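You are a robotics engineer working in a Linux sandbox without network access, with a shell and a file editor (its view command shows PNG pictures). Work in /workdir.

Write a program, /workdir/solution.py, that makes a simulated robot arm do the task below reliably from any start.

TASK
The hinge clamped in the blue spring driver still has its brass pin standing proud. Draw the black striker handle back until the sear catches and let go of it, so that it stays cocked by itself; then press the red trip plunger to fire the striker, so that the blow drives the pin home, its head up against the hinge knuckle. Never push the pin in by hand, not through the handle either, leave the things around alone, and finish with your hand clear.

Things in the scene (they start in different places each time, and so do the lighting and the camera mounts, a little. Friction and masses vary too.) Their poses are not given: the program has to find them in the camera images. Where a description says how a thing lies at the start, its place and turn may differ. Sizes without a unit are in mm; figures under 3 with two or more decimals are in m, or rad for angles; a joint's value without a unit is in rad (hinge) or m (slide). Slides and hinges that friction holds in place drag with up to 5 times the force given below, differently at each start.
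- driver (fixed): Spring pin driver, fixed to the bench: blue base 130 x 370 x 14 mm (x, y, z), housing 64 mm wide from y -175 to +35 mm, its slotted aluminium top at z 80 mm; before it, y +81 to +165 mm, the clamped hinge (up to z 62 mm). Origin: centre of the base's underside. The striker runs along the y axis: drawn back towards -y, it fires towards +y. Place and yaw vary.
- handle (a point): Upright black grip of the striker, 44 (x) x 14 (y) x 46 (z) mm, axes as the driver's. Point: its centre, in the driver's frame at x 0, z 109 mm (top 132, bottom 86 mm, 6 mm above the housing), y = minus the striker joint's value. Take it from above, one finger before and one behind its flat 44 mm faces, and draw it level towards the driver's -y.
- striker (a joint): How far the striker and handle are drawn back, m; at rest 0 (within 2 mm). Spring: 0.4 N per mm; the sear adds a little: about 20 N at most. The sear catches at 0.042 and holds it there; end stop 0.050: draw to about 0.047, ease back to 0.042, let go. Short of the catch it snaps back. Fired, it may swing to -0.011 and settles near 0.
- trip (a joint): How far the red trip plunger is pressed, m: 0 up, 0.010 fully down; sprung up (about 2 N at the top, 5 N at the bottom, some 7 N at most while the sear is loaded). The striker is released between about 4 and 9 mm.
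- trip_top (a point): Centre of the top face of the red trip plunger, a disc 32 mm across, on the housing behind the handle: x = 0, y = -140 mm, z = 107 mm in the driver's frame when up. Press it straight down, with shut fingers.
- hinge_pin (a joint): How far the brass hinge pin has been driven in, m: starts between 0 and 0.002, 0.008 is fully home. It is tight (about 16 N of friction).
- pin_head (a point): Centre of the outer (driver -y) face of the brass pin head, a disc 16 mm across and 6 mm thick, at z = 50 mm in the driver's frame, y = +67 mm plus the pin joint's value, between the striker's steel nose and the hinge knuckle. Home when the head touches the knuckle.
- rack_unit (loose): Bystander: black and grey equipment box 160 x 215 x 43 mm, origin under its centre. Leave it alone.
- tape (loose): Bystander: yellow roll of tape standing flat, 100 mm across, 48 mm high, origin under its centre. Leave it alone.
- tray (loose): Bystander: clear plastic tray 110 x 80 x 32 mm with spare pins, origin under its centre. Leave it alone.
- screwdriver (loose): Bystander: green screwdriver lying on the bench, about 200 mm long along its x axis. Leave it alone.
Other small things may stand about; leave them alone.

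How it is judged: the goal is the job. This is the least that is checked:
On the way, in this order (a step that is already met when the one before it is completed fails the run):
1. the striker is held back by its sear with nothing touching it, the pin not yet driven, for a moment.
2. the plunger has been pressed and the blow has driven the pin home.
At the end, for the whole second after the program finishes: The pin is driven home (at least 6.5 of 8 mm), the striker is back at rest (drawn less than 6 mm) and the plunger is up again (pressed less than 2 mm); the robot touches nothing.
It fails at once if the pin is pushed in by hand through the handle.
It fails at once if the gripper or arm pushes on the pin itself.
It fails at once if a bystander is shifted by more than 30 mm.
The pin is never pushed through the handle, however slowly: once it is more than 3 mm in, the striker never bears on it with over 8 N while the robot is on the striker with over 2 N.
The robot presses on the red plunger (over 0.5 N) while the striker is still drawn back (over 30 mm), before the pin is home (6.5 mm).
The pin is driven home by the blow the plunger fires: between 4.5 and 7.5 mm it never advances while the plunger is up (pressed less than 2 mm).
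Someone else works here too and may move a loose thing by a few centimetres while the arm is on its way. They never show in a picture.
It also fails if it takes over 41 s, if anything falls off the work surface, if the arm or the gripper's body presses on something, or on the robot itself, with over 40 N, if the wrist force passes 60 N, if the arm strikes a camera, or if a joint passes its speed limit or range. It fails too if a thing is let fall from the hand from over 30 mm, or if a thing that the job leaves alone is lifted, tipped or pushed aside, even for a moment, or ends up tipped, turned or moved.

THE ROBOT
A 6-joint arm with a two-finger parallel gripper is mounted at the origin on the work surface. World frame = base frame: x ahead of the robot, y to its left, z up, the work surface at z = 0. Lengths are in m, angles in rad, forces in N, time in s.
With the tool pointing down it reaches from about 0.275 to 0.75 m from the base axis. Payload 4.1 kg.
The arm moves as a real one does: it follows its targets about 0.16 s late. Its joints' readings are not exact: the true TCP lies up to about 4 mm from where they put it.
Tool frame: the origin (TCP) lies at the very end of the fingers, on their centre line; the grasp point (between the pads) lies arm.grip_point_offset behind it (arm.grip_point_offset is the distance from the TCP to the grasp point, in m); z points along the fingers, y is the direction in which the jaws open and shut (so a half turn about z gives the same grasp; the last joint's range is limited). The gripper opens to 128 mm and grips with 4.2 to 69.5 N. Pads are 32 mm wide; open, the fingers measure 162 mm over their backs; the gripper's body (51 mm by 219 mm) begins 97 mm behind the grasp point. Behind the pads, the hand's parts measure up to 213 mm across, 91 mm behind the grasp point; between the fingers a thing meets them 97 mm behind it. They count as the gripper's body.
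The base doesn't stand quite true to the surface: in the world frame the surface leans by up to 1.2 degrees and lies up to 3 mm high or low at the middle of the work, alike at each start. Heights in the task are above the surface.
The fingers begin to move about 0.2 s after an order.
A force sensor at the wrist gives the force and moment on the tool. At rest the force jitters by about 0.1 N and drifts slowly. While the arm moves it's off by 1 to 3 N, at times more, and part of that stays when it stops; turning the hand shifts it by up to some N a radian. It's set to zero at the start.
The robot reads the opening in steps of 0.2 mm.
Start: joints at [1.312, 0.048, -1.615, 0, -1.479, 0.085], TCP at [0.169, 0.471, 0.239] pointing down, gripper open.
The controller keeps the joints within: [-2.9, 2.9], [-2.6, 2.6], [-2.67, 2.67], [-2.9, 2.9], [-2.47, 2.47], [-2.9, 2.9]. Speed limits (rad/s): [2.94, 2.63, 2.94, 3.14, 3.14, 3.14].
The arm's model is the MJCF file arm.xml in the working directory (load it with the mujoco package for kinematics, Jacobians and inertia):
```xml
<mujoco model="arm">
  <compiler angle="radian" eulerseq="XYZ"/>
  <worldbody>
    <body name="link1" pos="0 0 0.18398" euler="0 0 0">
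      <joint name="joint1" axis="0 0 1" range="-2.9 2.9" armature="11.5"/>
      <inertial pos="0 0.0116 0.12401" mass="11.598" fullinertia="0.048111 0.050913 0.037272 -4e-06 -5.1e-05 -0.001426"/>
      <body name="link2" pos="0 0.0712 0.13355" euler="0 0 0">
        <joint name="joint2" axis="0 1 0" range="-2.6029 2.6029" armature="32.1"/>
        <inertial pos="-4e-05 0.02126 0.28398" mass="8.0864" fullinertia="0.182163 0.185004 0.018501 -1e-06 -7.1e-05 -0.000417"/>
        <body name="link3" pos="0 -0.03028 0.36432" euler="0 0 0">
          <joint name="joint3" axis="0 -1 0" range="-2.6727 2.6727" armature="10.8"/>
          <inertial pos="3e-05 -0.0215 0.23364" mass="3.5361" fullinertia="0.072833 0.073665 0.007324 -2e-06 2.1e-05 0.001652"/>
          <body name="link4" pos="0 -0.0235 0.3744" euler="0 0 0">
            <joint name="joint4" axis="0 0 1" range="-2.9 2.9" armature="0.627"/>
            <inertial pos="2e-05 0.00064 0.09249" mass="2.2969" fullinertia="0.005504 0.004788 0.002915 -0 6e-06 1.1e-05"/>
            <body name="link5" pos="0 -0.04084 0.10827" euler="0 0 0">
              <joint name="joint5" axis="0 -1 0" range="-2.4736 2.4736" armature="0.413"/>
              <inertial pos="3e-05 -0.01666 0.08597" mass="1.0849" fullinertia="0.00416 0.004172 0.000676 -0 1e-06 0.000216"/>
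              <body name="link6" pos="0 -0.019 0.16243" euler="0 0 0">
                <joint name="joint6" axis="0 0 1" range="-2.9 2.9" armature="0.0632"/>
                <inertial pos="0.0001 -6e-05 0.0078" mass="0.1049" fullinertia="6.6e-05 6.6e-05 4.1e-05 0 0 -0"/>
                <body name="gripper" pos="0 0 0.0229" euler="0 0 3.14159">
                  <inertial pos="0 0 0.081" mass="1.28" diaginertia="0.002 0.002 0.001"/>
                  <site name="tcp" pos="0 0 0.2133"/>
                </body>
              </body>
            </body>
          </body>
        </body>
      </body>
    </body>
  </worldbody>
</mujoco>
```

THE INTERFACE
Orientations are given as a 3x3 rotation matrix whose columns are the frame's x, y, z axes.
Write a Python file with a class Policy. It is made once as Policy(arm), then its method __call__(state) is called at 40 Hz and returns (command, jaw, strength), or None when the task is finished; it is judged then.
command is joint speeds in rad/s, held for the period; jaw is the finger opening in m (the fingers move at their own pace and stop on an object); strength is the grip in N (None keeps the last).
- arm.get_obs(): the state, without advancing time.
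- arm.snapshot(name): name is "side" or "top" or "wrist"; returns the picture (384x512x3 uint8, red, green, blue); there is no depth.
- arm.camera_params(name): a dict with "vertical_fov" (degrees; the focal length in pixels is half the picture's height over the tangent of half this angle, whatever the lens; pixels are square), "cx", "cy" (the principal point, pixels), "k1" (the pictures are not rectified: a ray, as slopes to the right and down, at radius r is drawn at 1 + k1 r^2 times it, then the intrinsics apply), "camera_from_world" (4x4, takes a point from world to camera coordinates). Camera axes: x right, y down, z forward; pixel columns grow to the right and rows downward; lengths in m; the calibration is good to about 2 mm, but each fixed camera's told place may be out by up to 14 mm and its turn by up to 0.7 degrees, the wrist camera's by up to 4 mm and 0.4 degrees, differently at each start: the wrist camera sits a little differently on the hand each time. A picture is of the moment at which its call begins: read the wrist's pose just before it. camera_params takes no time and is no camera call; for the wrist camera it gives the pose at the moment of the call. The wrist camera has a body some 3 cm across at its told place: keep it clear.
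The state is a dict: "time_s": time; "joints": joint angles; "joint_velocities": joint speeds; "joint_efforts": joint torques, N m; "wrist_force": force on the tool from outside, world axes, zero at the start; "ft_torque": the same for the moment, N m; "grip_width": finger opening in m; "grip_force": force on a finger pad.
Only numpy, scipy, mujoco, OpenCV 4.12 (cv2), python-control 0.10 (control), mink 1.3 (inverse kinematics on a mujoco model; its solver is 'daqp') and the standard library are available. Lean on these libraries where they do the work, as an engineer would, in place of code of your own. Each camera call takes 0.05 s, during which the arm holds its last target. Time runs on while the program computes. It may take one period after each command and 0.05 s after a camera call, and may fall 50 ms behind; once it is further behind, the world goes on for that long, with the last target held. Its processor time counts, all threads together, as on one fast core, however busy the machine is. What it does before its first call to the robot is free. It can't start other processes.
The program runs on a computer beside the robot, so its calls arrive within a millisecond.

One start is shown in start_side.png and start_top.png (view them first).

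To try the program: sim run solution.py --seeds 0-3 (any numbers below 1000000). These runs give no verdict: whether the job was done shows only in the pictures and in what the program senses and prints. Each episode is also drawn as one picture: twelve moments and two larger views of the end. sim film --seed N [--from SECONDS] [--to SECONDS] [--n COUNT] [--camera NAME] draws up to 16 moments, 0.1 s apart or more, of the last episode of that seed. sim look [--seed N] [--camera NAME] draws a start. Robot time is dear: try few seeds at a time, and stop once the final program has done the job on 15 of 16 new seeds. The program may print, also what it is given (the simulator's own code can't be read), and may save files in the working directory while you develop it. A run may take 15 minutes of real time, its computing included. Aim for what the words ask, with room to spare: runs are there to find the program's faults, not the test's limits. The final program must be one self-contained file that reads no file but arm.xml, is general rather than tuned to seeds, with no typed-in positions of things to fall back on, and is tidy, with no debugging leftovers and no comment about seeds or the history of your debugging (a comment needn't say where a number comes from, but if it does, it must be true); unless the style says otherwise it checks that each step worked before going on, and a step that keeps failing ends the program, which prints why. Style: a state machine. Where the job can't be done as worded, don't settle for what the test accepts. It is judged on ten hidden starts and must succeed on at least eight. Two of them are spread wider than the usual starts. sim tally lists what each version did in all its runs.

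View /workdir/start_side.png

View /workdir/start_top.png

```bash
cd /workdir; ls -la; cat arm.xml; sim --help; nproc
```

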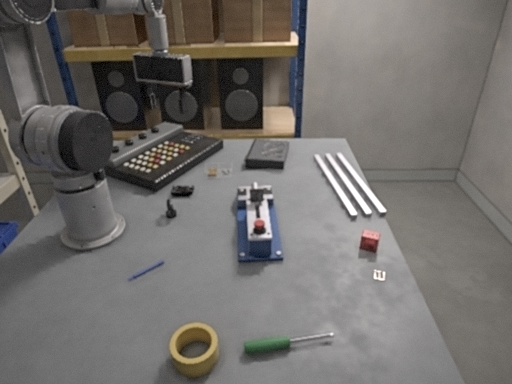

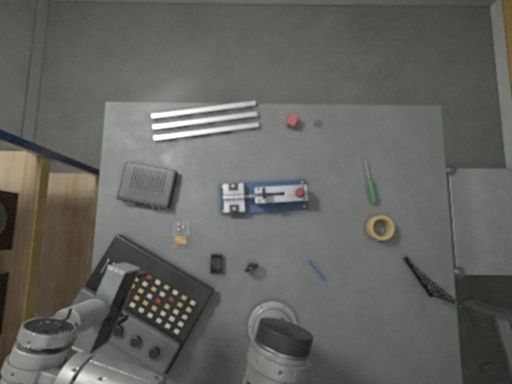

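```text
total 512
drwxr-xr-x  3 agent agent   4096 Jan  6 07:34 .
drwxr-xr-x 23 root  root    4096 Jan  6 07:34 ..
-rw-r--r--  1 agent agent   2093 Jan  1  1970 arm.xml
drwxr-xr-x  2 agent agent   4096 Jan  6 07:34 pics
-rw-r--r--  1 agent agent 264731 Jan  1  1970 start_side.png
-rw-r--r--  1 agent agent 240166 Jan  1  1970 start_top.png
<mujoco model="arm">
  <compiler angle="radian" eulerseq="XYZ"/>
  <worldbody>
    <body name="link1" pos="0 0 0.18398" euler="0 0 0">
      <joint name="joint1" axis="0 0 1" range="-2.9 2.9" armature="11.5"/>
      <inertial pos="0 0.0116 0.12401" mass="11.598" fullinertia="0.048111 0.050913 0.037272 -4e-06 -5.1e-05 -0.001426"/>
      <body name="link2" pos="0 0.0712 0.13355" euler="0 0 0">
        <joint name="joint2" axis="0 1 0" range="-2.6029 2.6029" armature="32.1"/>
        <inertial pos="-4e-05 0.02126 0.28398" mass="8.0864" fullinertia="0.182163 0.185004 0.018501 -1e-06 -7.1e-05 -0.000417"/>
        <body name="link3" pos="0 -0.03028 0.36432" euler="0 0 0">
          <joint name="joint3" axis="0 -1 0" range="-2.6727 2.6727" armature="10.8"/>
          <inertial pos="3e-05 -0.0215 0.23364" mass="3.5361" fullinertia="0.072833 0.073665 0.007324 -2e-06 2.1e-05 0.001652"/>
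          <body name="link4" pos="0 -0.0235 0.3744" euler="0 0 0">
            <joint name="joint4" axis="0 0 1" range="-2.9 2.9" armature="0.627"/>
            <inertial pos="2e-05 0.00064 0.09249" mass="2.2969" fullinertia="0.005504 0.004788 0.002915 -0 6e-06 1.1e-05"/>
            <body name="link5" pos="0 -0.04084 0.10827" euler="0 0 0">
              <joint name="joint5" axis="0 -1 0" range="-2.4736 2.4736" armature="0.413"/>
              <inertial pos="3e-05 -0.01666 0.08597" mass="1.0849" fullinertia="0.00416 0.004172 0.000676 -0 1e-06 0.000216"/>
              <body name="link6" pos="0 -0.019 0.16243" euler="0 0 0">
                <joint name="joint6" axis="0 0 1" range="-2.9 2.9" armature="0.0632"/>
                <inertial pos="0.0001 -6e-05 0.0078" mass="0.1049" fullinertia="6.6e-05 6.6e-05 4.1e-05 0 0 -0"/>
                <body name="gripper" pos="0 0 0.0229" euler="0 0 3.14159">
                  <inertial pos="0 0 0.081" mass="1.28" diaginertia="0.002 0.002 0.001"/>
                  <site name="tcp" pos="0 0 0.2133"/>
                </body>
              </body>
            </body>
          </body>
        </body>
      </body>
    </body>
  </worldbody>
</mujoco>usage: sim [-h] {run,look,film,tally} ...

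positional arguments:
  {run,look,film,tally}

options:
  -h, --help            show this help message and exit
4
```

```bash
cd /workdir; sim run --help; sim look --help; sim film --help; for s in 1 2 3 4 5 6; do sim look --seed $s --camera top; done; sim look --seed 1 --camera wrist; ls pics
```

```text
usage: sim run [-h] [--seeds SEEDS] [--film] program

positional arguments:
  program

options:
  -h, --help     show this help message and exit
  --seeds SEEDS
  --film
usage: sim look [-h] [--seed SEED] [--camera CAMERA]

options:
  -h, --help       show this help message and exit
  --seed SEED
  --camera CAMERA
usage: sim film [-h] [--seed SEED] [--from START] [--to STOP] [--n N]
                [--camera CAMERA]

options:
  -h, --help       show this help message and exit
  --seed SEED
  --from START
  --to STOP
  --n N
  --camera CAMERA
picture: /workdir/pics/look_1.png
picture: /workdir/pics/look_2.png
picture: /workdir/pics/look_3.png
picture: /workdir/pics/look_4.png
picture: /workdir/pics/look_5.png
picture: /workdir/pics/look_6.png
picture: /workdir/pics/look_7.png
look_1.png
look_2.png
look_3.png
look_4.png
look_5.png
look_6.png
look_7.png
```

```bash
cd /workdir; python -c "
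import cv2,numpy as np
ims=[cv2.imread(f'pics/look_{i}.png') for i in range(1,8)]
print([i.shape for i in ims])
cv2.imwrite('m.png',np.vstack([np.hstack(ims[:3]),np.hstack(ims[3:6])]))"
```

View /workdir/m.png

View /workdir/pics/look_7.png

```text
[(384, 512, 3), (384, 512, 3), (384, 512, 3), (384, 512, 3), (384, 512, 3), (384, 512, 3), (384, 512, 3)]
```

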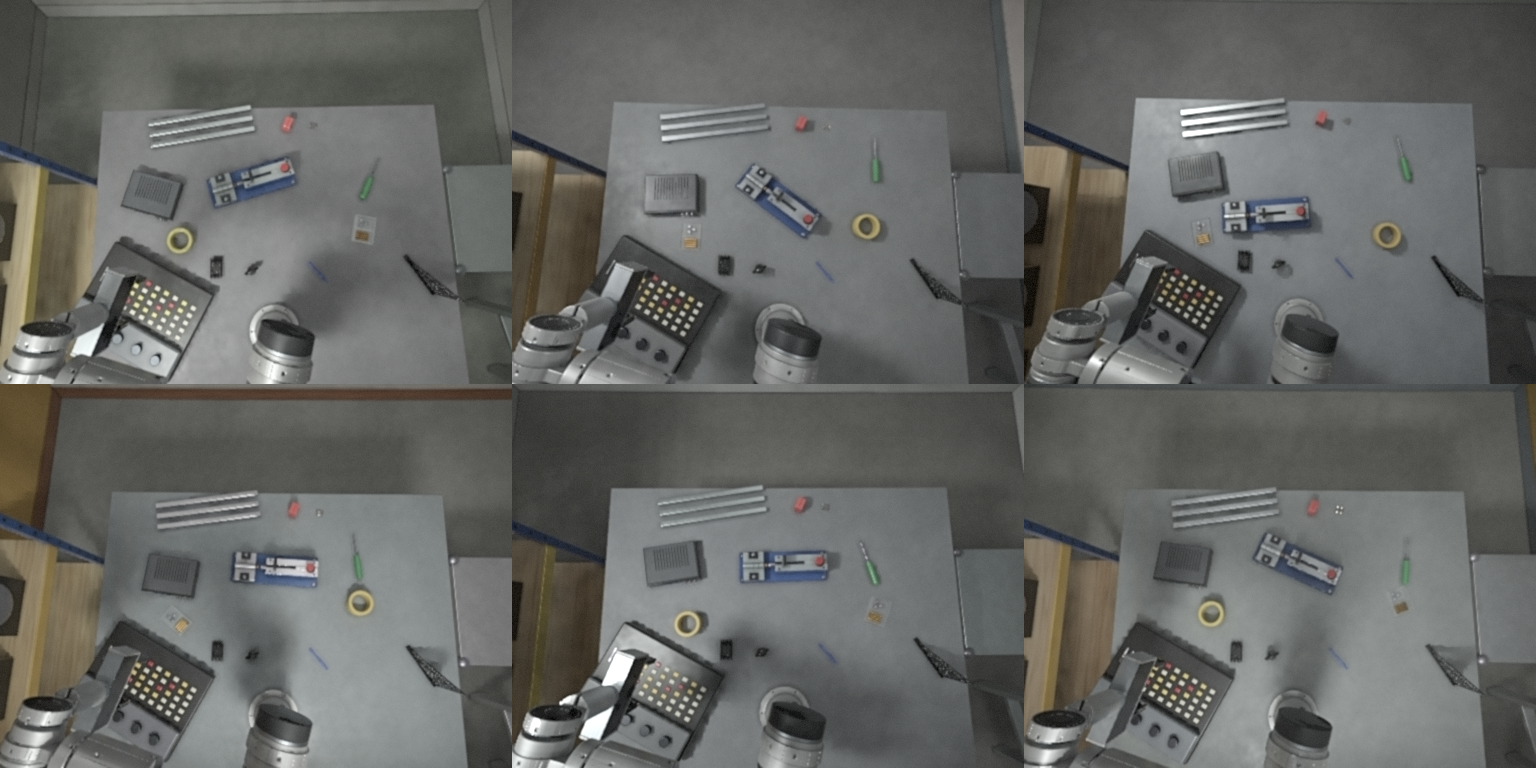

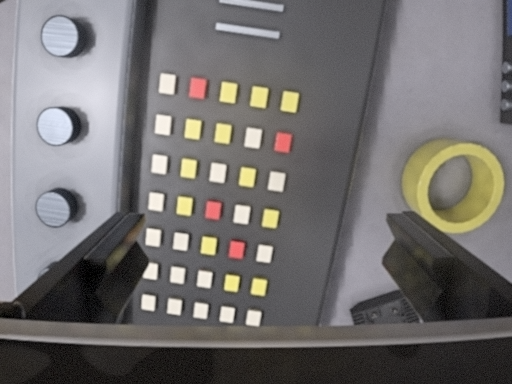

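```bash
cd /workdir; mkdir -p d; cat > probe.py <<'E'
import numpy as np, mujoco, cv2, pickle
np.set_printoptions(precision=4,suppress=True)
class Policy:
    def __init__(s,arm):
        s.arm=arm
        print([a for a in dir(arm) if not a.startswith('_')], arm.grip_point_offset)
        m=mujoco.MjModel.from_xml_path('arm.xml');d=mujoco.MjData(m)
        o=arm.get_obs();print(o)
        d.qpos[:]=o['joints'];mujoco.mj_forward(m,d)
        T=np.eye(4);T[:3,:3]=d.site_xmat[0].reshape(3,3);T[:3,3]=d.site_xpos[0];print(T)
        for c in ['side','top','wrist']:
            p=arm.camera_params(c);print(c,p);W=np.linalg.inv(p['camera_from_world']);print(W)
        print(np.linalg.inv(T)@W)
    def __call__(s,st): return None
E
sim run probe.py --seeds 0
```

```text
seed 0: ran (1.3 s)
  peaks (forces smoothed over 0.04 s; joint_speed as a share of its limit): {'wrist_N': 0.02, 'joint_speed': 0.0}
  printed:
    ['IKError', 'camera_params', 'get_obs', 'grip_point_offset', 'snapshot'] 0.0115
    {'time_s': 0.0, 'joints': array([ 1.3119,  0.0482, -1.6145,  0.0001, -1.4789,  0.0849]), 'joint_velocities': array([ 0.0009, -0.0006, -0.0015, -0.0008, -0.0021, -0.0001]), 'joint_efforts': array([  0.3492, -36.7918,  32.1442,  -1.3448,   0.0451,   0.0067]), 'wrist_force': array([0., 0., 0.]), 'ft_torque': array([-0.    , -0.0007,  0.0004]), 'grip_force': 0.0, 'grip_width': 0.128384}
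    [[ 0.3371  0.9415 -0.0001  0.1685]
     [ 0.9415 -0.3371 -0.      0.4707]
     [-0.0001 -0.0001 -1.      0.2385]
     [ 0.      0.      0.      1.    ]]
    side {'vertical_fov': 55.587255603285435, 'cx': 250.93063908097093, 'cy': 191.97610431165498, 'k1': -0.039050328159348724, 'camera_from_world': array([[ 0.9997,  0.0206,  0.0127, -0.5267],
           [ 0.0214, -0.503 , -0.864 ,  0.0892],
           [-0.0114,  0.8641, -0.5033,  1.1523],
           [ 0.    ,  0.    ,  0.    ,  1.    ]])}
    [[ 0.9997  0.0214 -0.0114  0.5378]
     [ 0.0206 -0.503   0.8641 -0.94  ]
     [ 0.0127 -0.864  -0.5033  0.6637]
     [ 0.      0.      0.      1.    ]]
    top {'vertical_fov': 66.56601846345073, 'cx': 259.7677099364471, 'cy': 196.12528052044703, 'k1': 0.008807508811808388, 'camera_from_world': array([[-0.013 , -0.9999,  0.0065,  0.0477],
           [-0.9871,  0.0118, -0.1597,  0.5371],
           [ 0.1596, -0.0085, -0.9871,  1.1506],
           [ 0.    ,  0.    ,  0.    ,  1.    ]])}
    [[-0.013  -0.9871  0.1596  0.3472]
     [-0.9999  0.0118 -0.0085  0.0511]
     [ 0.0065 -0.1597 -0.9871  1.2213]
     [ 0.      0.      0.      1.    ]]
    wrist {'vertical_fov': 53.15532252614592, 'cx': 254.18102741277812, 'cy': 185.986703887155, 'k1': -0.11764514892689458, 'camera_from_world': array([[ 0.9414, -0.3374, -0.0004,  0.0093],
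           [-0.3271, -0.9127,  0.2449,  0.454 ],
           [-0.083 , -0.2304, -0.9696,  0.5596],
           [ 0.    ,  0.    ,  0.    ,  1.    ]])}
    [[ 0.9414 -0.3271 -0.083   0.1862]
     [-0.3374 -0.9127 -0.2304  0.5464]
     [-0.0004  0.2449 -0.9696  0.4314]
     [ 0.      0.      0.      1.    ]]
    [[-0.0004 -0.9696 -0.2448  0.0772]
     [ 1.     -0.0003 -0.0004 -0.0089]
     [ 0.0003 -0.2448  0.9696 -0.1929]
     [ 0.      0.      0.      1.    ]]
1 run
```

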